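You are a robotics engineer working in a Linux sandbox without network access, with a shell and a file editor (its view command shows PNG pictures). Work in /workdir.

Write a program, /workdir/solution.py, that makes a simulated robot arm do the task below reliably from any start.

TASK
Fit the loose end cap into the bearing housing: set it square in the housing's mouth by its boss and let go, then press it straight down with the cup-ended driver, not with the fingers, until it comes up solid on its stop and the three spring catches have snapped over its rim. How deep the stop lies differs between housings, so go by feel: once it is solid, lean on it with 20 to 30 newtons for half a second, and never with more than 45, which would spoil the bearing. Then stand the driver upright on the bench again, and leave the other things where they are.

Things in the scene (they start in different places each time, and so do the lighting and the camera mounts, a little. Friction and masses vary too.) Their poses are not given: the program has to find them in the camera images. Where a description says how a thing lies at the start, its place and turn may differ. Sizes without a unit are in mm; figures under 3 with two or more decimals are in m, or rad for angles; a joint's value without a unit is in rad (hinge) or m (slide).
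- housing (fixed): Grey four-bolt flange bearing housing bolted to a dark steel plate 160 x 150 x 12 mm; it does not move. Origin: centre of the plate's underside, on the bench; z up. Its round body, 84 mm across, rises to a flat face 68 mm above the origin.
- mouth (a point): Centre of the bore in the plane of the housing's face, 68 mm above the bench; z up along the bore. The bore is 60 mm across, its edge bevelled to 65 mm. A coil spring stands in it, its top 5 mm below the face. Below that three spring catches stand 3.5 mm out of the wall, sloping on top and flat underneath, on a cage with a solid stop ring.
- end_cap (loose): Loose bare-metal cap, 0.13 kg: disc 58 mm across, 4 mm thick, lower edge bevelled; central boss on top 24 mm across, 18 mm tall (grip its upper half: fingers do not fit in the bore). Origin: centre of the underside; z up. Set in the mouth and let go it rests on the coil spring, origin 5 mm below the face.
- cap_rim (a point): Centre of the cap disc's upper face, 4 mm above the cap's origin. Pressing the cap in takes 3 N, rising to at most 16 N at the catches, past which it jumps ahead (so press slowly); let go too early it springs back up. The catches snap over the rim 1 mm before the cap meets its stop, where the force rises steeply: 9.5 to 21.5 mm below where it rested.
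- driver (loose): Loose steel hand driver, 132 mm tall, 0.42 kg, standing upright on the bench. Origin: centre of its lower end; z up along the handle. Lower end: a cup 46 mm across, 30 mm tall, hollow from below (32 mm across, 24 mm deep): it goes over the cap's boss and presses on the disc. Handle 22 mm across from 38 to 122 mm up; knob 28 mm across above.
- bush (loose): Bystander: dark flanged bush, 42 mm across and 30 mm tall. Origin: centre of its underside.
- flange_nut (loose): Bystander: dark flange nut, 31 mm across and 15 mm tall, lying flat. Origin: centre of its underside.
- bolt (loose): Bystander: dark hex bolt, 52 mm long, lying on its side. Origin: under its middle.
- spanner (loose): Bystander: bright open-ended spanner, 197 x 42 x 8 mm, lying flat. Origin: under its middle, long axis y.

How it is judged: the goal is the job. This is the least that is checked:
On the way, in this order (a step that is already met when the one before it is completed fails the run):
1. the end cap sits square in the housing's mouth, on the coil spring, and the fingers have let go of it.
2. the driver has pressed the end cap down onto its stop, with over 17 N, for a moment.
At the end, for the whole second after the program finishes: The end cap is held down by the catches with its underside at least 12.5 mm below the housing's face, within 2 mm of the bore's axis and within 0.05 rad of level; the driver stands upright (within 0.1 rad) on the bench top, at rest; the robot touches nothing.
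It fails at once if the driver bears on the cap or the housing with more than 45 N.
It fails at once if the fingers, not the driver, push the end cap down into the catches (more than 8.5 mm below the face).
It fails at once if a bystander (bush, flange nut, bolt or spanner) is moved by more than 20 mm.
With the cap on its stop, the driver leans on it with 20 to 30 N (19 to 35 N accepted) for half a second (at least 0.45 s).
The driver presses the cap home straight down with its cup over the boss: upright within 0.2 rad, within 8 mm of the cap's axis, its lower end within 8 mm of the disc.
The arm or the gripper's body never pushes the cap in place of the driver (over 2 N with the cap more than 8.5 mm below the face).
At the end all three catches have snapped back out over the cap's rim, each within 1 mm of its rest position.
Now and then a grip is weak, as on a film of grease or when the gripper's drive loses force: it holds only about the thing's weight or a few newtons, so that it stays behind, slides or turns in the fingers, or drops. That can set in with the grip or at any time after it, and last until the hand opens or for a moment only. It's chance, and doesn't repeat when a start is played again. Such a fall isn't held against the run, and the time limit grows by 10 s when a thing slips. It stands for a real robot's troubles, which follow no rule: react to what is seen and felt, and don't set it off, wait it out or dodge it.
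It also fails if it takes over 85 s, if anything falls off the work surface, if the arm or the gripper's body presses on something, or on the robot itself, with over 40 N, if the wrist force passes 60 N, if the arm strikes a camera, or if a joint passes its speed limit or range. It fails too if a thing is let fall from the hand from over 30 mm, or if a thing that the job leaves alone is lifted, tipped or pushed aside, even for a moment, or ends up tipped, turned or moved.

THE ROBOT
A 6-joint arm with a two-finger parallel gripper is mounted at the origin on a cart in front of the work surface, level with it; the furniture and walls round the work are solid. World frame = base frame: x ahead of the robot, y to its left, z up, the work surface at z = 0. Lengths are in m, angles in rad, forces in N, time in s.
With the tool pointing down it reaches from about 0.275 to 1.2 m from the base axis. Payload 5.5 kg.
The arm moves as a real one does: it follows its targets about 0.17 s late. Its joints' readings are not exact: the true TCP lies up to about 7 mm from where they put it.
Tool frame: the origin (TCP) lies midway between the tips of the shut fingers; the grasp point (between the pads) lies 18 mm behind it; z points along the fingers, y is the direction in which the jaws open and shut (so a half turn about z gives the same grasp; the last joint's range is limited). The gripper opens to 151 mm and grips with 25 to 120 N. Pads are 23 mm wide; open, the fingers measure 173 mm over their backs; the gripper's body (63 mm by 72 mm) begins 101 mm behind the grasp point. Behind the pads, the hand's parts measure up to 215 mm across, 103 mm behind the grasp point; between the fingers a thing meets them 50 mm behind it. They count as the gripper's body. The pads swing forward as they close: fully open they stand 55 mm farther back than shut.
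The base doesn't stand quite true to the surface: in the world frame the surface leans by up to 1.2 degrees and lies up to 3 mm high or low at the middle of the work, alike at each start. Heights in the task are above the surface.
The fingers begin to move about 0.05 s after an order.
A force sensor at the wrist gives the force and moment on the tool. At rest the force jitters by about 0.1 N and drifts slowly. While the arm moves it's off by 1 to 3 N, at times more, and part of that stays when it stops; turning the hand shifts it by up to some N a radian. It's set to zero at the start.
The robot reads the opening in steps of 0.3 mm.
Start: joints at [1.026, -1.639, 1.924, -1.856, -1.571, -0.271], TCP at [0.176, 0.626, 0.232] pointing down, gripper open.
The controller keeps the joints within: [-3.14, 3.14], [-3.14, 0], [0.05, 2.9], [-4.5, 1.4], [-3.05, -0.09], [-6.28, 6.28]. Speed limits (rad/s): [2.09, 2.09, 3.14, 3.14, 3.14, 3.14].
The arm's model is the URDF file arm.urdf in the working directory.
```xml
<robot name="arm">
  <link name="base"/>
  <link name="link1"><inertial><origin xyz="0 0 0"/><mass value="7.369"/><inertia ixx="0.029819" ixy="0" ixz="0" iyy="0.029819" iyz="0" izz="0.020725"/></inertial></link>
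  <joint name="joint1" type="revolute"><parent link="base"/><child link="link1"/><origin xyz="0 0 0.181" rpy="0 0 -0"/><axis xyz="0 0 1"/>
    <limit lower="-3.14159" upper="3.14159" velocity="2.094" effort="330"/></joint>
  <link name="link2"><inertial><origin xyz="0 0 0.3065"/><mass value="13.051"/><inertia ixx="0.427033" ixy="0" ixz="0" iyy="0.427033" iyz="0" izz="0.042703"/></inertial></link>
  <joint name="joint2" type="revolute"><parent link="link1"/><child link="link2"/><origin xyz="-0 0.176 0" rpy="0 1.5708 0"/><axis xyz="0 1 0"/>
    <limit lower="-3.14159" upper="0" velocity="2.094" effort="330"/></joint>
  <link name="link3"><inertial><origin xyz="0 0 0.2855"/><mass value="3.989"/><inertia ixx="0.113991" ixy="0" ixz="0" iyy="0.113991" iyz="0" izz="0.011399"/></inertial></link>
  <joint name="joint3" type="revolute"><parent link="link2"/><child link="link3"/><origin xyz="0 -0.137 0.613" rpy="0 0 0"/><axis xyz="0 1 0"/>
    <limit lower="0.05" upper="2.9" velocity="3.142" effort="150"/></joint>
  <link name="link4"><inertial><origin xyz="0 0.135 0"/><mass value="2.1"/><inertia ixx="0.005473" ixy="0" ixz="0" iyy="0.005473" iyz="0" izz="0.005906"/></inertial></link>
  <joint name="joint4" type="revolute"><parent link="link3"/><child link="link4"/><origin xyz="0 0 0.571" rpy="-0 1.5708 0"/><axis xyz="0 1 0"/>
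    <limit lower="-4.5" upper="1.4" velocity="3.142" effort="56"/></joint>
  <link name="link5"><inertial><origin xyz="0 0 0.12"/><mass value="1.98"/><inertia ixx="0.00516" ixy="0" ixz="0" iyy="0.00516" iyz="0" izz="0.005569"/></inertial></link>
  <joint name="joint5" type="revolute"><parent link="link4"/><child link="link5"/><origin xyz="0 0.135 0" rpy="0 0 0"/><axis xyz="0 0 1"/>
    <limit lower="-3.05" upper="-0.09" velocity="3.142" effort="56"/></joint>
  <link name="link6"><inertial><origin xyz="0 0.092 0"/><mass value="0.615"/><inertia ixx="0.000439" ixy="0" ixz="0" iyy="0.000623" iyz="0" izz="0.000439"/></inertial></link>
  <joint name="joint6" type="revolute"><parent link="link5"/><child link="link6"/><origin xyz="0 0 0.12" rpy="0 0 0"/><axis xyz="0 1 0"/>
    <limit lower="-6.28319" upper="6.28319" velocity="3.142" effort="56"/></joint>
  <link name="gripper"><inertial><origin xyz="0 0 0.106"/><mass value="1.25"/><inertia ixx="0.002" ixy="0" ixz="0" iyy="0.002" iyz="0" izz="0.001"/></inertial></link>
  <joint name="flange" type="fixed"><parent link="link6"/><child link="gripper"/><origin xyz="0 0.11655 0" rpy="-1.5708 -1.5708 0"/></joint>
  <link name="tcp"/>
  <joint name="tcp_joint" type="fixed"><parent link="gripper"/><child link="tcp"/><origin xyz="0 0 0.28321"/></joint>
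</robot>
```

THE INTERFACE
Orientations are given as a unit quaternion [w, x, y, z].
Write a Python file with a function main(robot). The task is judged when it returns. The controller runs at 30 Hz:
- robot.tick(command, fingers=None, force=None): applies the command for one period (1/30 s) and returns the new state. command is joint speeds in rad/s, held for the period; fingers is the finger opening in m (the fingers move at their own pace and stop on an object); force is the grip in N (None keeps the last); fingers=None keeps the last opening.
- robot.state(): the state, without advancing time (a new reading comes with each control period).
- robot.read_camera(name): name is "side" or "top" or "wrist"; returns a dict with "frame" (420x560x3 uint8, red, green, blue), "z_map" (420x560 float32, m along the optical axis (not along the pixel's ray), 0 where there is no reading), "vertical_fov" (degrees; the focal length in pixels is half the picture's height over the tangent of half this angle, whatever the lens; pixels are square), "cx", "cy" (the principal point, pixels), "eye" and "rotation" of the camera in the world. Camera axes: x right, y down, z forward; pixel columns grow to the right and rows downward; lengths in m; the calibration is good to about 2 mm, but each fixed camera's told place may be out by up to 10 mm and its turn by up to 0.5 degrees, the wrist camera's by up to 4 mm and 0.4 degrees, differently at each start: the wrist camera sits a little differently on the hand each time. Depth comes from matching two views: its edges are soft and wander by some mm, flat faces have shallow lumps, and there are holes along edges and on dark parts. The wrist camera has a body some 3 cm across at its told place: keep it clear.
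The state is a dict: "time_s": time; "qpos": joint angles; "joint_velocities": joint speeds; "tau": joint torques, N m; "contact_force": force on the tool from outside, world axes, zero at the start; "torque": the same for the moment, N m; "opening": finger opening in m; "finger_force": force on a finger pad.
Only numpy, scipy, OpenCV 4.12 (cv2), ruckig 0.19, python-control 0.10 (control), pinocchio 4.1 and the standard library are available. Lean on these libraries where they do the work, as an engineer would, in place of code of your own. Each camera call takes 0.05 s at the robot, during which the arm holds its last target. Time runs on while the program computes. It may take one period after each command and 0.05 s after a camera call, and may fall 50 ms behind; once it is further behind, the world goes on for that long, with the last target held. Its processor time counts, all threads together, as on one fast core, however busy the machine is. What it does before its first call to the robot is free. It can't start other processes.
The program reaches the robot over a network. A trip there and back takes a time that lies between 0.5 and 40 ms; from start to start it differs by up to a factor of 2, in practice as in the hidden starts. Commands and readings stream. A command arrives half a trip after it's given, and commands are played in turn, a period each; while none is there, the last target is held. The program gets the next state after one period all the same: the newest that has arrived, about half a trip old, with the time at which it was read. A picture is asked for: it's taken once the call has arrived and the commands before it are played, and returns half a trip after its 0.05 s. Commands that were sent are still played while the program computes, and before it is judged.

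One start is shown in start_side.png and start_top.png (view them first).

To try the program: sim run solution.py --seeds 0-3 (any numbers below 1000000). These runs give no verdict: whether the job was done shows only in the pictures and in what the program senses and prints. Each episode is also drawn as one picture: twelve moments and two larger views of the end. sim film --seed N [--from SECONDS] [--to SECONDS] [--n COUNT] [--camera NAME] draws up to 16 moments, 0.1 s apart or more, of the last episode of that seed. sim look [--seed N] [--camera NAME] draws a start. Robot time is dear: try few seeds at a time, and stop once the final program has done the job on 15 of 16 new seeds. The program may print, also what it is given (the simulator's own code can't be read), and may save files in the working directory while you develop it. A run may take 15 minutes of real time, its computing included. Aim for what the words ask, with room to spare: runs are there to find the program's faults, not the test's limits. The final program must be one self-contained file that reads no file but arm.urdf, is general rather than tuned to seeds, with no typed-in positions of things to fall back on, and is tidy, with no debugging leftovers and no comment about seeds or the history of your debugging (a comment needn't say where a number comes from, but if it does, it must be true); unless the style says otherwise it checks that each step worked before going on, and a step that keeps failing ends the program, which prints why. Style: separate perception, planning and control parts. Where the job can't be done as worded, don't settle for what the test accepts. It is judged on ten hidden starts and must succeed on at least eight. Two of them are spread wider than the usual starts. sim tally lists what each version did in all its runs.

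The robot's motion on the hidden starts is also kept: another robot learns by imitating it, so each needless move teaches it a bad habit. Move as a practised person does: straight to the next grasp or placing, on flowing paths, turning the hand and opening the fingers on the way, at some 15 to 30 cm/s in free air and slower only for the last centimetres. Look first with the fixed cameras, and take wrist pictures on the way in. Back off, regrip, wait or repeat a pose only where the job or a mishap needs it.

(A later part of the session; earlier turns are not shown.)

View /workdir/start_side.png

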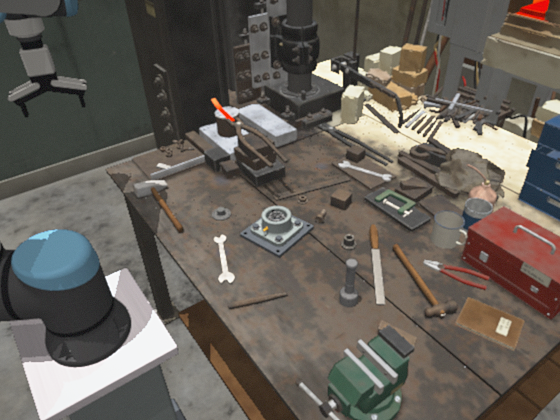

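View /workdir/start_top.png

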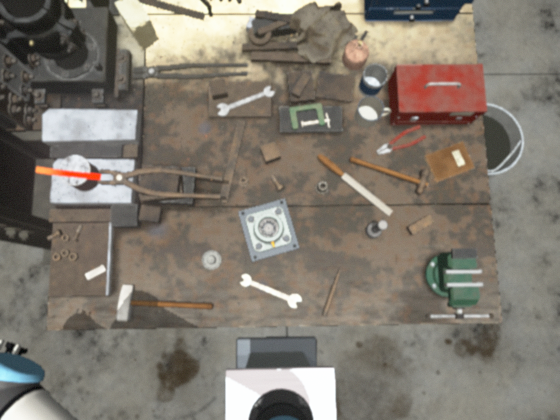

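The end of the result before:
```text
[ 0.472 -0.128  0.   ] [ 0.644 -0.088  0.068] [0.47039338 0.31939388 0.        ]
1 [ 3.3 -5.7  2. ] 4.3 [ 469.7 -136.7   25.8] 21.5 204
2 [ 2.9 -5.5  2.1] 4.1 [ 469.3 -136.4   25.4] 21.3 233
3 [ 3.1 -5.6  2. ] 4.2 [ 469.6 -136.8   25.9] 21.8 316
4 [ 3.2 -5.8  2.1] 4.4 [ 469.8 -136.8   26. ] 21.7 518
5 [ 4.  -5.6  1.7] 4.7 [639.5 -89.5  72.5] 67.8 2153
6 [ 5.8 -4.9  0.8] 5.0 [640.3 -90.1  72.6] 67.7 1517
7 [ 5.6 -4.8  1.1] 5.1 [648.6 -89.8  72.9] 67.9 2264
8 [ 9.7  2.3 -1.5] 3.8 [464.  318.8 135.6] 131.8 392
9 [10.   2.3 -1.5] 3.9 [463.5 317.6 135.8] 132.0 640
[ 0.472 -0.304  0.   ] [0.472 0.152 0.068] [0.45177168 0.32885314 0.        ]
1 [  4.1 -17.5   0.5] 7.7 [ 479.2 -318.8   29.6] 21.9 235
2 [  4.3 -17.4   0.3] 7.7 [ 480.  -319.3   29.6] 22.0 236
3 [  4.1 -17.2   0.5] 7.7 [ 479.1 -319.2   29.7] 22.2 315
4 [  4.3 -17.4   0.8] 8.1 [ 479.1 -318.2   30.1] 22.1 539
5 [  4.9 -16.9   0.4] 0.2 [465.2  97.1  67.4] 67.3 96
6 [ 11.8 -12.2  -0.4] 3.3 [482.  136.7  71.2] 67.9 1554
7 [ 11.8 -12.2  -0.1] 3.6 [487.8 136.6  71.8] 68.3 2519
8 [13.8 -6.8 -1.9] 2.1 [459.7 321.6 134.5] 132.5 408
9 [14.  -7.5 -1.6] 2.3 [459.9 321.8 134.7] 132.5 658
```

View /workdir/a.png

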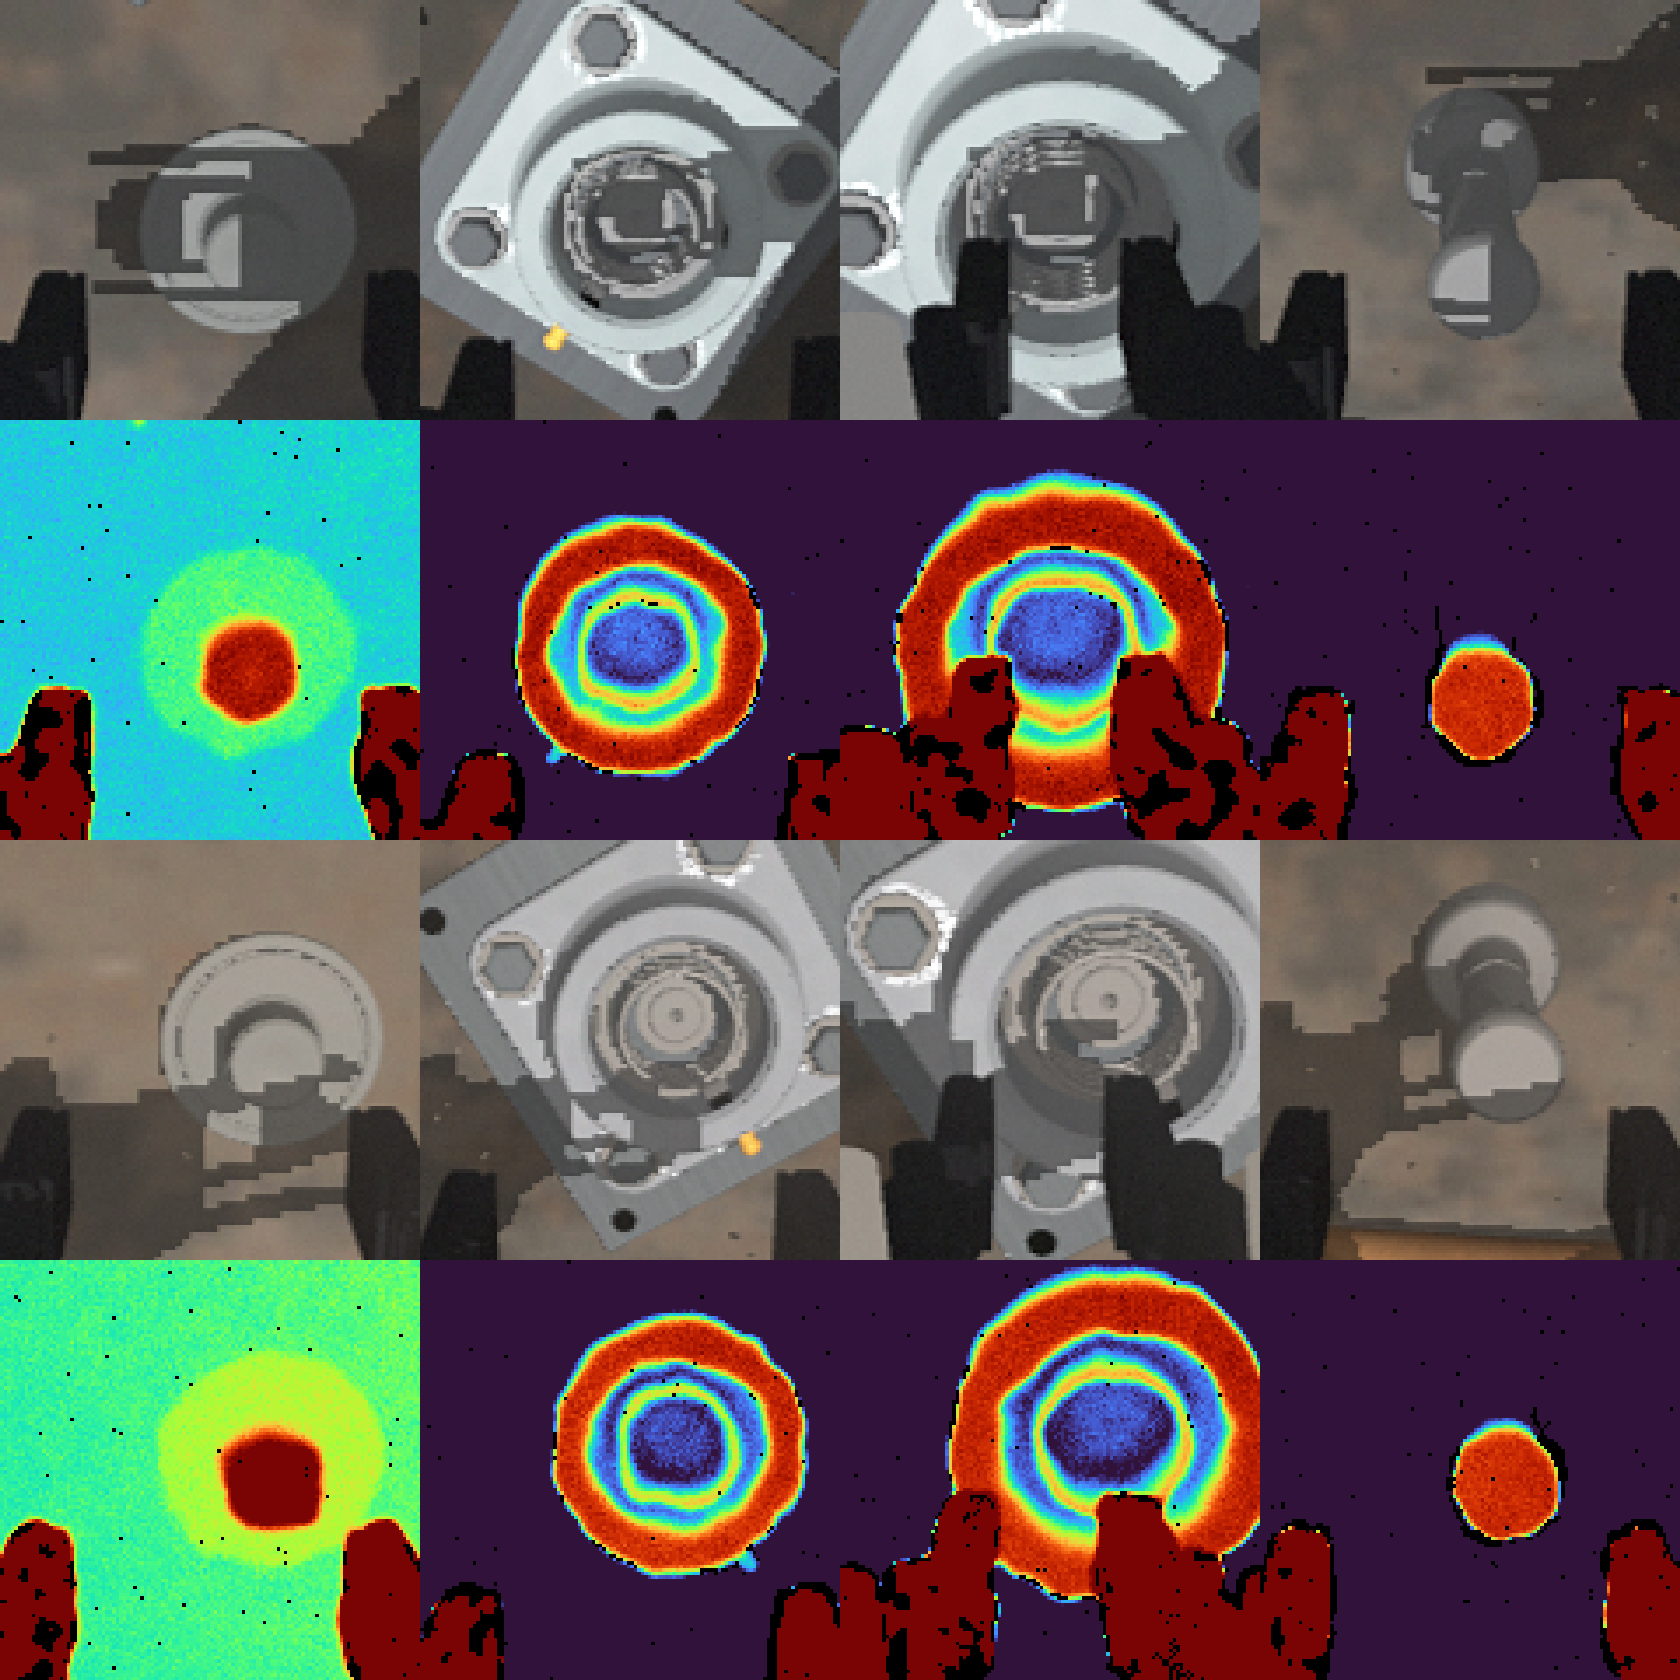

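```bash
cd /workdir; cat > solution.py <<'E'
"""Fit the end cap into the bearing housing and press it home with the driver.

The top camera finds the things roughly.  The wrist camera then measures both the held thing
and the place it goes to, so that the errors of its mount and of the joints cancel.  Contacts
are made by feel.  Positions are in a frame at the robot's base that is level with the bench.
"""
from dataclasses import dataclass

import cv2
import numpy as np
import pinocchio as pin
from ruckig import (ControlInterface, InputParameter, OutputParameter, Result, Ruckig,
                    Synchronization)
from scipy.spatial.transform import Rotation

cv2.setNumThreads(1)

DT = 1 / 30
UP = np.array([0.0, 0.0, 1.0])
WORLD = pin.SE3.Identity()

# Sizes of the things, m.
FACE_HEIGHT, BODY_RADIUS, BEVEL_RADIUS = 0.068, 0.042, 0.0325
DISC_RADIUS, DISC_TOP, BOSS_RADIUS, BOSS_TOP = 0.029, 0.004, 0.012, 0.022
CUP_RADIUS, CUP_TOP, HANDLE_RADIUS = 0.023, 0.030, 0.011
KNOB_RADIUS, DRIVER_TOP = 0.014, 0.132
REST_DEPTH = 0.005  # of the cap's underside below the face, on the spring
STOP_TRAVEL = (0.0095, 0.0215)  # least and most from there to the stop


class Failure(Exception):
    """The job cannot go on; the message says why."""


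class Mishap(Exception):
    """A step went wrong and may be tried again; the message says how."""


# ---------------------------------------------------------------- perception

def camera_pose(raw):
    turn = Rotation.from_quat(raw["rotation"], scalar_first=True).as_matrix()
    return pin.SE3(turn, np.array(raw["eye"], float))


class Picture:
    """One colour and depth picture, with the camera's pose in some chosen frame."""

    def __init__(self, raw, pose):
        self.raw, self.pose = raw, pose
        self.turn, self.eye = pose.rotation.copy(), pose.translation.copy()
        self.depth = raw["z_map"]
        self.focal = 0.5 * self.depth.shape[0] / np.tan(np.radians(raw["vertical_fov"]) / 2)
        self.centre = np.array([raw["cx"], raw["cy"]])

    def seen_from(self, frame):
        return Picture(self.raw, frame.inverse() * self.pose)

    def project(self, points):
        """Pixel columns, pixel rows and depths of a 2-D array of points."""
        local = (points - self.eye) @ self.turn
        depth = np.maximum(local[..., 2], 1e-3)
        cols = self.centre[0] + self.focal * local[..., 0] / depth
        rows = self.centre[1] + self.focal * local[..., 1] / depth
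        return cols.astype(np.float32), rows.astype(np.float32), depth

    def cloud(self, step=1):
        """The points that have a depth reading."""
        depth = self.depth[::step, ::step]
        rows, cols = np.nonzero(depth)
        z = depth[rows, cols]
        local = np.stack([(cols * step - self.centre[0]) * z / self.focal,
                          (rows * step - self.centre[1]) * z / self.focal, z], axis=1)
        return local @ self.turn.T + self.eye

    def surface(self, points):
        """What the camera sees on its lines of sight through the points; NaN for no reading."""
        cols, rows, depth = self.project(points)
        seen = cv2.remap(self.depth, cols, rows, cv2.INTER_NEAREST)
        share = np.where(seen > 0, seen / depth, np.nan)
        return self.eye + (points - self.eye) * share[..., None]

    def paleness(self, points):
        """Log of the blue light at the points: bare metal has more of it than the bench."""
        cols, rows, _ = self.project(points)
        return np.log(cv2.remap(self.raw["frame"], cols, rows, cv2.INTER_LINEAR)[..., 2] + 20.0)


def fit_plane(points, bands):
    """Coefficients of z = a x + b y + c for most of the points, refitted in narrowing bands."""
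    design = np.c_[points[:, :2], np.ones(len(points))]
    plane = np.array([0.0, 0.0, np.median(points[:, 2])])
    for band in bands:
        near = np.abs(design @ plane - points[:, 2]) < band
        plane = np.linalg.lstsq(design[near], points[near, 2], rcond=None)[0]
    return plane


def plane_frame(plane):
    """A frame whose x and y axes lie in the plane."""
    tilt = Rotation.align_vectors([[-plane[0], -plane[1], 1.0]], [UP])[0]
    return pin.SE3(tilt.as_matrix(), plane[2] * UP)


def bench_plane(picture):
    points = picture.cloud(step=4)
    reach = np.hypot(points[:, 0], points[:, 1])
    points = points[(points[:, 0] > 0.3) & (reach < 0.9) & (np.abs(points[:, 2]) < 0.04)]
    if len(points) < 200:
        raise Failure("the bench is not in view")
    return fit_plane(points, (0.02, 0.01, 0.006, 0.004, 0.004))


def ring(cell, inner, outer, size=None):
    """A square mask, `size` from its middle to its edge, of a ring; its values sum to one."""
    count = round((size or outer) / cell)
    span = np.arange(-count, count + 1) * cell
    radius = np.hypot(*np.meshgrid(span, span))
    mask = np.clip((outer - radius) / cell + 0.5, 0, 1)
    if inner > 0:
        mask *= np.clip((radius - inner) / cell + 0.5, 0, 1)
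    return (mask / mask.sum()).astype(np.float32)


def level_grid(centre, size, cell):
    count = round(size / cell)
    span = np.arange(-count, count + 1) * cell
    return centre + np.stack(np.meshgrid(span, span, [0.0], indexing="ij"), axis=-1)[:, :, 0]


class Survey:
    """A height map of the bench within reach, and the things on it, from the top camera."""

    CELL = 0.004
    CORNER = np.array([0.24, -0.72])
    SHAPE = (190, 360)

    def __init__(self, picture):
        self.picture = picture.seen_from(plane_frame(bench_plane(picture)))
        points = self.picture.cloud()
        cells = np.rint((points[:, :2] - self.CORNER) / self.CELL).astype(int)
        inside = np.all((cells >= 0) & (cells < self.SHAPE), axis=1)
        self.points = points[inside]
        height = np.full(self.SHAPE, -1.0, np.float32)
        np.maximum.at(height, tuple(cells[inside].T), self.points[:, 2].astype(np.float32))
        filled = np.where(height > -1, height, cv2.dilate(height, np.ones((3, 3))))
        self.height = np.maximum(filled, 0)
        self.xy = self.CORNER + self.CELL * np.stack(np.indices(self.SHAPE), axis=-1)

    def ring_mean(self, image, inner, outer):
        return cv2.filter2D(image.astype(np.float32), -1, ring(self.CELL, inner, outer))

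    @staticmethod
    def peaks(score, count):
        tops = np.argwhere(score >= cv2.dilate(score, np.ones((9, 9))))
        order = np.argsort(-score[tuple(tops.T)])[:count]
        return [tuple(cell) for cell in tops[order]]

    def mouth(self):
        """Centre of the mouth: a ring at the face's height amid a low flange and plate."""
        profile = ((0.0, 0.020, 0.055), (0.028, 0.038, 0.066), (0.050, 0.058, 0.028),
                   (0.066, 0.074, 0.014), (0.115, 0.125, 0.0))
        misfit = sum(self.ring_mean(np.minimum(np.abs(self.height - level), 0.03), inner, outer)
                     for inner, outer, level in profile) / len(profile)
        cell, = self.peaks(-misfit, 1)
        if misfit[cell] > 0.012:
            raise Failure("the housing is not in view")
        return np.append(self.xy[cell], FACE_HEIGHT)

    def driver(self):
        """Foot of the standing driver: a knob at its height with nothing tall round it."""
        knob = self.ring_mean(np.abs(self.height - DRIVER_TOP) < 0.018, 0.0, 0.012)
        score = knob - 4 * self.ring_mean(self.height > 0.05, 0.028, 0.048)
        cell, = self.peaks(score, 1)
        if score[cell] < 0.25:
            raise Failure("no upright driver is in view")
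        near = np.linalg.norm(self.points[:, :2] - self.xy[cell], axis=1) < 0.025
        top = self.points[near & (self.points[:, 2] > DRIVER_TOP - 0.02)]
        return np.append(top[:, :2].mean(axis=0), 0.0)

    def cap(self):
        """Foot of the cap: a disc paler than the bench on every side, with a low boss."""
        pale = self.picture.paleness(np.dstack([self.xy, np.full(self.SHAPE, DISC_TOP)]))
        contrast = self.ring_mean(pale, 0.012, 0.026) - self.ring_mean(pale, 0.032, 0.044)
        contrast[self.ring_mean(self.height, 0.0, 0.036) > 0.016] = -1
        boss = self.ring_mean(self.height, 0.0, 0.011) - self.ring_mean(self.height, 0.024, 0.036)
        turns = np.linspace(0, 2 * np.pi, 24, endpoint=False)
        spokes = np.stack([np.cos(turns), np.sin(turns), 0 * turns], axis=1)
        rims = np.array([(DISC_RADIUS - 0.006) * spokes, (DISC_RADIUS + 0.006) * spokes])
        found = []
        for cell in self.peaks(contrast, 20):
            inside, outside = self.picture.paleness(np.append(self.xy[cell], DISC_TOP) + rims)
            found.append((np.percentile(inside - outside, 10) + 10 * min(boss[cell], 0.015), cell))
        score, cell = max(found)
        if score < 0.15:
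            raise Failure("the end cap is not in view")
        return np.append(self.xy[cell], 0.0)

    def relief(self):
        """Points on top of all that stands on the bench, one for each block of cells."""
        tops = cv2.dilate(self.height, np.ones((2, 2)))[::2, ::2]
        return np.dstack([self.xy[::2, ::2], tops])[tops > 0.008]


@dataclass(frozen=True)
class Face:
    """A flat round face of a thing, beyond whose outer edge the surface falls away."""
    height: float  # above the point by which the thing is placed
    inner: float
    outer: float
    least: float  # the least match that counts as a sighting


MOUTH_FACE = Face(0.0, BEVEL_RADIUS + 0.001, BODY_RADIUS, 0.3)
BOSS_FACE = Face(BOSS_TOP, 0.0, BOSS_RADIUS, 0.5)
DISC_FACE = Face(DISC_TOP, DISC_RADIUS - 0.008, DISC_RADIUS, 0.25)
KNOB_FACE = Face(DRIVER_TOP, 0.0, KNOB_RADIUS, 0.45)
CUP_FACE = Face(CUP_TOP, CUP_RADIUS - 0.006, CUP_RADIUS, 0.25)
FACE_BAND = 0.0025  # how far from a face's level a reading still counts as on it


def match_face(picture, face, centre, reach, cell):
    """How well the face fits at each place within `reach` of `centre`, at that level.

    Returns the matches (1 for a perfect one; hidden parts count for nothing) and the places.
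    """
    skirt = face.outer - face.inner if face.inner else 0.006
    size = face.outer + skirt
    pattern = (ring(cell, face.inner, face.outer, size) - ring(cell, face.outer, size)) / 2
    rim = len(pattern) // 2
    grid = level_grid(centre - FACE_BAND / 2 * UP, reach + rim * cell, cell)
    above = picture.surface(grid)[..., 2] - centre[2]
    evidence = (np.abs(above) <= FACE_BAND).astype(np.float32) - (above < -FACE_BAND)
    match = cv2.matchTemplate(evidence, pattern, cv2.TM_CCORR)
    return match, grid[rim:-rim, rim:-rim] + FACE_BAND / 2 * UP


def locate(picture, face, guess, reach, rise):
    """Place of the thing with that face, within `reach` across and `rise` up or down of the guess.

    Returns None if it is not seen there.
    """
    best = (-1.0, None)
    for lift in np.linspace(-rise, rise, 2 * int(np.ceil(rise / 0.003)) + 1):
        match, places = match_face(picture, face, guess + (face.height + lift) * UP, reach, 0.002)
        if match.max() > best[0]:
            best = (match.max(), places[np.unravel_index(match.argmax(), match.shape)])
    centre = best[1]
    for _ in range(2):
        on_face = ring(0.001, face.inner + 0.001, face.outer - 0.002, face.outer) > 0
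        levels = picture.surface(level_grid(centre, face.outer, 0.001))[on_face, 2]
        levels = levels[np.abs(levels - centre[2]) < 2 * FACE_BAND]
        if len(levels) < 20:
            return None
        match, places = match_face(picture, face, np.append(centre[:2], np.median(levels)),
                                   0.005, 0.001)
        weight = np.maximum(match - match.max() + 0.04, 0)
        centre = np.tensordot(weight, places, 2) / weight.sum()
    print("   DBG", face.outer, "%.2f" % match.max(), ((centre - face.height * UP) * 1e3).round(1))
    return centre - face.height * UP if match.max() >= face.least else None


# ------------------------------------------------------------------ planning

CRUISE_SPEED = 0.27
HEADROOM = 0.025

# Boxes round the half-open hand: half length, half width and height above the fingertips.
HAND_BOXES = ((0.015, 0.040, 0.0), (0.028, 0.070, 0.040), (0.040, 0.070, 0.110),
              (0.115, 0.050, 0.190))


def turned(yaw, vector):
    return pin.rpy.rpyToMatrix(0.0, 0.0, yaw) @ vector


class Obstacles:
    """What stands on the bench, for choosing the hand's turn and its height on the way."""

    def __init__(self, points):
        self.points = points

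    def without(self, place, radius):
        return Obstacles(self.points[np.linalg.norm(self.points[:, :2] - place[:2], axis=1) > radius])

    def plus(self, *points):
        return Obstacles(np.vstack([self.points, *points]))

    def best_yaw(self, tips, preferred):
        """The turn nearest the preferred one that leaves the hand room with its tips there."""
        near = self.points - tips
        near = near[np.linalg.norm(near[:, :2], axis=1) < 0.18]

        def merit(change):
            x, y, z = turned(-preferred - change, near.T)
            room = 0.03
            for length, width, floor in HAND_BOXES:
                gaps = np.maximum.reduce([np.abs(x) - length, np.abs(y) - width, 3 * (floor - z)])
                room = gaps.min(initial=room)
            return room - 0.008 * abs(change)

        return preferred + max(np.radians(np.arange(-90, 91, 10)), key=merit)

    def floor(self, start, goal, hang):
        """Distances along the straight way, and the lowest safe fingertip height at each.

        `hang` is how far a held thing reaches below the fingertips.
        """
        length = np.linalg.norm(goal[:2] - start[:2])
        way = np.linspace(start[:2], goal[:2], int(length / 0.02) + 2)
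        near = np.all((self.points[:, :2] > way.min(axis=0) - 0.14)
                      & (self.points[:, :2] < way.max(axis=0) + 0.14), axis=1)
        points = self.points[near]
        gaps = np.linalg.norm(way[:, None] - points[:, :2], axis=2)
        lowest = np.select([gaps < 0.06, gaps < 0.095, gaps < 0.135], [hang, -0.04, -0.19], -1.0)
        floor = (points[:, 2] + lowest).max(axis=1, initial=hang) + HEADROOM
        return np.linspace(0, length, len(way)), floor


# ------------------------------------------------------------------- control

class Axes:
    """A jerk-limited set point for a few axes; its goal may change at any time."""

    def __init__(self, position, acceleration, jerk):
        count = len(position)
        self.generator = Ruckig(count, DT)
        self.given, self.next = InputParameter(count), OutputParameter(count)
        self.given.current_position = list(position)
        self.given.max_acceleration, self.given.max_jerk = acceleration, jerk
        self.given.synchronization = Synchronization.Phase
        self.aim(position, [1.0] * count)

    @property
    def position(self):
        return np.array(self.given.current_position)

    def aim(self, goal, speeds):
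        self.given.control_interface = ControlInterface.Position
        self.given.target_position, self.given.max_velocity = list(goal), list(speeds)
        self.given.target_velocity = [0.0] * len(goal)
        self.done = False

    def drift(self, velocity):
        self.given.control_interface = ControlInterface.Velocity
        self.given.target_velocity = list(velocity)
        self.done = False

    def advance(self):
        self.done = self.generator.update(self.given, self.next) != Result.Working
        self.next.pass_to_input(self.given)


class Arm:
    """Moves the hand, pointing down at the bench, and reports what it feels.

    The hand's frame has its origin at the TCP, x towards the wrist camera and z up.
    """

    FLIP = pin.SE3(np.diag([1.0, -1.0, -1.0]), np.zeros(3))

    def __init__(self, robot, model, bench):
        self.robot, self.model, self.bench = robot, model, bench
        self.data, self.tcp = model.createData(), model.getFrameId("tcp")
        self.state = robot.state()
        self.joints = np.array(self.state["qpos"])
        start = self.pose(self.joints)
        self.mount = start.inverse() * bench.inverse() * camera_pose(robot.read_camera("wrist"))
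        roll, pitch, yaw = pin.rpy.matrixToRpy(start.rotation)
        self.across = Axes([*start.translation[:2], yaw], [0.8, 0.8, 4.0], [5.0, 5.0, 25.0])
        self.upward = Axes(start.translation[2:], [0.9], [8.0])
        self.tilt = Axes([roll, pitch], [2.0, 2.0], [10.0, 10.0])
        self.tilt.aim([0.0, 0.0], [0.05, 0.05])
        self.fingers, self.squeeze = None, None
        self.held_width = None
        self.forces = [np.zeros(3)]

    def pose(self, joints):
        pin.framesForwardKinematics(self.model, self.data, joints)
        return self.bench.inverse() * self.data.oMf[self.tcp] * self.FLIP

    @property
    def target(self):
        return np.append(self.across.position[:2], self.upward.position)

    @property
    def yaw(self):
        return self.across.position[2]

    @property
    def position(self):
        return self.pose(np.array(self.state["qpos"])).translation

    def force(self, periods=1):
        return np.mean(self.forces[-periods:], axis=0)

    def look(self):
        """A wrist picture, in the bench's frame and in the hand's."""
        raw = self.robot.read_camera("wrist")
        return Picture(raw, self.bench.inverse() * camera_pose(raw)), Picture(raw, self.mount)

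    def step(self):
        """Run one control period."""
        for axes in (self.across, self.upward, self.tilt):
            axes.advance()
        goal = pin.SE3(pin.rpy.rpyToMatrix(*self.tilt.position, self.yaw), self.target) * self.FLIP
        joints = self.joints.copy()
        for _ in range(2):
            error = pin.log6((self.pose(joints) * self.FLIP).inverse() * goal).vector
            jacobian = pin.computeFrameJacobian(self.model, self.data, joints, self.tcp)
            joints += np.linalg.solve(jacobian, error)
        if np.any((joints < self.model.lowerPositionLimit) | (joints > self.model.upperPositionLimit)):
            raise Failure("the hand's goal is out of reach")
        speeds = (joints - self.joints) / DT
        speeds /= max(1.0, np.max(np.abs(speeds) / (0.8 * self.model.velocityLimit)))
        self.joints += speeds * DT
        self.state = self.robot.tick(speeds, self.fingers, self.squeeze)
        self.forces = self.forces[-30:] + [self.bench.rotation.T @ self.state["contact_force"]]
        if self.held_width and self.state["opening"] < self.held_width - 0.008:
            self.held_width = None
            raise Mishap("it slipped out of the fingers")

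    def wait(self, seconds):
        for _ in range(round(seconds / DT)):
            self.step()

    def aim_across(self, goal, yaw, speed=CRUISE_SPEED):
        way = np.abs(goal[:2] - self.target[:2]) + 1e-9
        share = way.max() / np.linalg.norm(way)
        self.across.aim([goal[0], goal[1], yaw], [speed * share, speed * share, 1.2])

    def aim_height(self, height, speed=CRUISE_SPEED):
        self.upward.aim([height], [speed])

    def drift(self, velocity):
        self.across.drift([velocity[0], velocity[1], 0.0])
        self.upward.drift(velocity[2:])

    def finish(self):
        while not (self.across.done and self.upward.done):
            self.step()

    def gap(self, goal):
        return np.linalg.norm(goal[:2] - self.target[:2])

    def grip(self, width, squeeze):
        """Shut the fingers on something of the given width."""
        self.fingers, self.squeeze = 0.0, squeeze
        openings = []
        for _ in range(45):
            self.step()
            openings.append(self.state["opening"])
            if len(openings) > 6 and np.ptp(openings[-4:]) < 0.0005:
                break
        print("   DBG grip", openings[-1], self.state["finger_force"], self.force().round(1))
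        if abs(openings[-1] - width) > 0.007:
            raise Mishap(f"the fingers shut to {openings[-1] * 1000:.0f} mm")
        self.held_width = width

    def release(self, opening):
        self.held_width, self.fingers = None, opening
        for _ in range(30):
            self.step()
            if self.state["opening"] > opening - 0.012:
                break


def give_way(force):
    """Sideways velocity that lets the hand yield to a sideways force."""
    size = np.linalg.norm(force[:2])
    return force[:2] / max(size, 1e-6) * np.clip(0.0004 * (size - 1.5), 0.0, 0.004)


# ---------------------------------------------------------------------- task

OPENING = 0.056
CAP_GRIP, DRIVER_GRIP = 0.012, 0.084  # TCP height above the thing's foot when gripping


class Job:
    def __init__(self, robot, model):
        top, side = (Picture(raw, camera_pose(raw))
                     for raw in (robot.read_camera("top"), robot.read_camera("side")))
        slope = (bench_plane(top) + bench_plane(side)) / 2 * [1, 1, 0]
        self.arm = Arm(robot, model, plane_frame(slope))
        survey = Survey(top)
        self.mouth, self.cap, self.driver = survey.mouth(), survey.cap(), survey.driver()
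        self.scenery = (Obstacles(survey.relief()).without(self.arm.target, 0.15)
                        .without(self.cap, 0.035).without(self.driver, 0.04))
        self.yaw = np.arctan2(self.mouth[1], self.mouth[0])
        self.held = np.zeros(3)
        self.jaw_middle = 0.0

    def travel(self, goal, yaw, hover, obstacles, hang, sight):
        arm = self.arm
        along, floor = obstacles.floor(arm.target, goal, hang)
        arm.aim_height(max(floor.max(), goal[2] + hover, arm.target[2]))
        while arm.target[2] < np.max(floor - 0.8 * along) - 0.012:
            arm.step()
        for mark in (0.10, 0.02):
            arm.aim_across(goal, yaw)
            while arm.gap(goal) > mark:
                ahead = along >= along[-1] - arm.gap(goal) - 0.03
                height = max(floor[ahead].max(), goal[2] + hover)
                drop = arm.target[2] - height
                glide = np.clip(CRUISE_SPEED * drop / arm.gap(goal), 0.03, 0.2)
                arm.aim_height(height, glide if drop > 0 else CRUISE_SPEED)
                arm.step()
            goal = sight()
        arm.aim_across(goal, yaw)
        while arm.gap(goal) > 0.015:
            arm.step()
        return goal

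    def descend(self, goal, yaw, above, last_look, sight):
        arm = self.arm
        arm.aim_height(goal[2] + above, 0.18)
        while arm.target[2] > goal[2] + last_look:
            arm.step()
        goal = sight()
        arm.aim_across(goal, yaw)
        arm.aim_height(goal[2] + above, 0.18)
        return goal

    def fetch(self, name, face, height, obstacles, width, squeeze, hover):
        arm = self.arm
        arm.fingers = OPENING
        yaw = self.scenery.best_yaw(getattr(self, name) + height * UP, self.yaw)
        print("   DBG yaw", yaw, self.yaw, getattr(self, name))

        def sight():
            seen = locate(arm.look()[0], face, getattr(self, name), 0.035, 0.012)
            if seen is not None:
                setattr(self, name, seen)
            return getattr(self, name) + height * UP - turned(yaw, [0, self.jaw_middle, 0])
        goal = self.travel(getattr(self, name) + height * UP, yaw, hover, obstacles, 0.0, sight)
        self.descend(goal, yaw, 0.0, hover - 0.02, sight)
        arm.finish()
        arm.wait(0.1)
        arm.grip(width, squeeze)
        self.held = turned(-yaw, getattr(self, name) - arm.position)
        self.held[1] = self.jaw_middle
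        print("   DBG held", self.held * 1e3)

    def carry(self, face, depth, hover, above, obstacles):
        arm, yaw = self.arm, self.yaw

        def goal():
            return self.mouth - depth * UP - turned(yaw, self.held)

        def sight():
            picture, in_hand = arm.look()
            held = locate(in_hand, face, self.held, 0.012, 0.006)
            if held is None:
                raise Mishap("not in hand")
            self.held = held
            seen = locate(picture, MOUTH_FACE, self.mouth, 0.035, 0.012)
            if seen is not None:
                self.mouth = seen
            return goal()
        g = self.travel(goal(), yaw, hover, obstacles, -self.held[2], sight)
        g = self.descend(g, yaw, above, hover - 0.012, sight)
        arm.finish()
        return g

    def run(self):
        arm = self.arm
        standing = self.scenery.plus(self.driver + DRIVER_TOP * UP)
        self.fetch("cap", BOSS_FACE, CAP_GRIP, standing, 2 * BOSS_RADIUS, 60, 0.07)
        goal = self.carry(DISC_FACE, REST_DEPTH, 0.045, 0.010, standing)
        self.jaw_middle = self.held[1]
        arm.wait(0.1)
        zero = arm.force(3)
        while arm.target[2] > goal[2]:
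            f = arm.force(2) - zero
            if f[2] > 8:
                break
            arm.drift([*give_way(f), -0.012 * (1 - f[2] / 8)])
            arm.step()
        arm.drift(np.zeros(3))
        arm.wait(0.3)
        print("   DBG seat", (arm.position - goal) * 1e3, arm.force(3) - zero)
        arm.release(OPENING)
        arm.aim_height(goal[2] + 0.1)
        while arm.target[2] < goal[2] + 0.04:
            arm.step()
        p = arm.look()[0]
        locate(p, BOSS_FACE, self.mouth - REST_DEPTH * UP, 0.01, 0.006)
        locate(p, MOUTH_FACE, self.mouth, 0.01, 0.006)
        loaded = self.scenery.plus(self.mouth + (BOSS_TOP - REST_DEPTH) * UP)
        self.fetch("driver", KNOB_FACE, DRIVER_GRIP, loaded.plus(self.driver + DRIVER_TOP * UP),
                   2 * HANDLE_RADIUS, 100, 0.09)
        goal = self.carry(CUP_FACE, REST_DEPTH - DISC_TOP, 0.05, 0.022, loaded)
        arm.aim_height(goal[2] + 0.003, 0.05)
        arm.finish()
        arm.wait(0.2)
        zero = arm.force(4)
        print("   DBG press", arm.state["time_s"], goal, zero)
        count = 0
        while count < 25 and arm.target[2] > goal[2] - 0.026:
            f = arm.force(2) - zero
            count = count + 1 if f[2] > 21 else 0
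            arm.drift([*give_way(f), -np.clip(0.00012 * (25 - f[2]), -0.004, 0.003)])
            arm.step()
        arm.drift([0, 0, 0.005])
        arm.wait(1.5)
        self.travel(self.driver - self.held, self.yaw, 0.03, loaded, -self.held[2],
                    lambda: (arm.look(), self.driver - turned(self.yaw, self.held))[1])
        goal = self.driver - turned(self.yaw, self.held)
        arm.aim_height(goal[2] + 0.005, 0.15)
        arm.finish()
        zero = arm.force(3)
        while (arm.force(2) - zero)[2] < 3 and arm.target[2] > goal[2] - 0.008:
            arm.drift([0, 0, -0.008])
            arm.step()
        arm.drift(np.zeros(3))
        arm.wait(0.1)
        print("   DBG stand", (arm.position - goal) * 1e3, arm.force(3) - zero)
        arm.release(OPENING)
        arm.aim_height(goal[2] + 0.1)
        arm.finish()
        locate(arm.look()[0], KNOB_FACE, self.driver, 0.02, 0.006)


def main(robot):
    model = pin.buildModelFromUrdf("arm.urdf")
    Job(robot, model).run()
E
cat solution.py rec.py > dev.py; sim run dev.py --seeds 0-1
```

```text
seed 0: ran (37.03 s, 0.17 s of it while the program computed)
  peaks (forces smoothed over 0.04 s; joint_speed as a share of its limit): {'wrist_N': 18.89, 'joint_speed': 0.34}
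  printed:
       DBG yaw -0.31033780104036424 -0.13580487584093132 [ 0.472 -0.128  0.   ]
       DBG 0.012 0.64 [ 469.6 -134.4    4.2]
       DBG 0.012 0.59 [ 470.  -134.7    4.3]
       DBG 0.012 0.81 [ 469.5 -135.9    5.7]
       DBG grip 0.01848 60.85080564022064 [-1.6  0.5 12.5]
       DBG held [ -0.72635954   0.         -12.663581  ]
       DBG 0.029 0.53 [ -1.4  -1.  -12.4]
       DBG 0.042 0.84 [636.7 -89.2  75.1]
       DBG 0.029 0.54 [ -1.6  -0.9 -12.4]
       DBG 0.042 0.71 [637.3 -89.1  75.2]
       DBG 0.029 0.54 [ -1.8  -0.9 -12.4]
       DBG 0.042 0.57 [637.2 -89.4  75.3]
       DBG seat [ 0.0565321  -0.02593087 -0.18955792] [-0.2048674  -0.19013331  3.56621423]
       DBG 0.012 0.87 [638.9 -89.1  70.2]
       DBG 0.042 0.67 [638.1 -89.   75.3]
       DBG yaw -0.13580487584093132 -0.13580487584093132 [0.47039338 0.31939388 0.        ]
       DBG 0.014 0.70 [461.9 317.4   3.9]
       DBG 0.014 0.26 [469.4 315.5   3.6]
       DBG 0.014 0.73 [461.8 318.6   4.6]
       DBG grip 0.01876 92.84942215452993 [-0.9 -1.4  8. ]
       DBG held [ -0.48510233  -0.90866294 -84.55180822]
       DBG 0.023 0.42 [ -0.7  -1.1 -83.1]
       DBG 0.042 0.85 [638.7 -88.2  75.2]
       DBG 0.023 0.44 [ -1.2  -0.7 -83. ]
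       DBG 0.042 0.67 [638.2 -88.9  75.1]
       DBG 0.023 0.46 [ -0.8  -1.  -83. ]
       DBG 0.042 0.61 [637.1 -89.1  75.3]
       DBG press 19.1833 [ 0.63802935 -0.08817898  0.15731254] [ 0.43054581 -0.59733369 -4.08669115]
       DBG stand [0.24462488 0.07078278 1.54711463] [-2.62036393  0.09897042 12.89037979]
       DBG 0.014 0.73 [462.4 319.8   4.7]
    log logs/405427.pkl
seed 1: ran (36.66 s, 0.08 s of it while the program computed)
  peaks (forces smoothed over 0.04 s; joint_speed as a share of its limit): {'wrist_N': 19.45, 'joint_speed': 0.38}
  printed:
       DBG yaw 0.31154682690268803 0.31154682690268803 [ 0.472 -0.304  0.   ]
       DBG 0.012 0.73 [ 476.3 -320.3    5.7]
       DBG 0.012 0.73 [ 476.6 -320.     5.7]
       DBG 0.012 0.85 [ 478.3 -319.7    6.4]
       DBG grip 0.01848 60.79470857977867 [-2.5  2.  12.9]
       DBG held [ -0.26503794   0.         -12.71832523]
       DBG 0.029 0.53 [ -1.    2.1 -12.4]
       DBG 0.042 0.86 [477.7 134.9  71.4]
       DBG 0.029 0.53 [ -0.7   2.3 -12.4]
       DBG 0.042 0.69 [478.2 134.8  71.9]
       DBG 0.029 0.55 [ -1.    2.3 -12.3]
       DBG 0.042 0.57 [477.9 135.3  72.2]
       DBG seat [ 0.05723029 -0.00062872 -0.50753552] [-0.76554811 -0.26060841  3.40525513]
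       DBG 0.012 0.85 [478.9 136.4  67.4]
       DBG 0.042 0.68 [478.2 136.1  72.6]
       DBG yaw 0.31154682690268803 0.31154682690268803 [0.45177168 0.32885314 0.        ]
       DBG 0.014 0.78 [457.5 319.8   3.1]
       DBG 0.014 0.77 [457.3 320.2   3.4]
       DBG 0.014 0.74 [457.2 320.4   3.6]
       DBG grip 0.01848 91.22485831470158 [-2.  -1.9 11.1]
       DBG held [ -0.7435074    2.34949973 -84.78529588]
       DBG 0.023 0.44 [ -0.7   2.4 -83.3]
       DBG 0.042 0.81 [479.5 136.9  72.4]
       DBG 0.023 0.47 [ -0.4   2.4 -83. ]
       DBG 0.042 0.59 [478.1 136.8  72.5]
       DBG 0.023 0.47 [ -0.4   2.9 -83.1]
       DBG 0.042 0.58 [477.2 135.9  72.3]
       DBG press 18.0333 [0.47841569 0.13325315 0.15437703] [-0.28200485  0.13618998 -3.52437034]
       DBG stand [0.38541202 0.13807346 1.74213212] [-3.22327405 -0.96337608 16.56373112]
       DBG 0.014 0.76 [458.  322.3   3.5]
    log logs/400265.pkl
seed 0 drawn, picture: /workdir/pics/film_16_0.png
seed 1 drawn, picture: /workdir/pics/film_16_1.png
2 run
```

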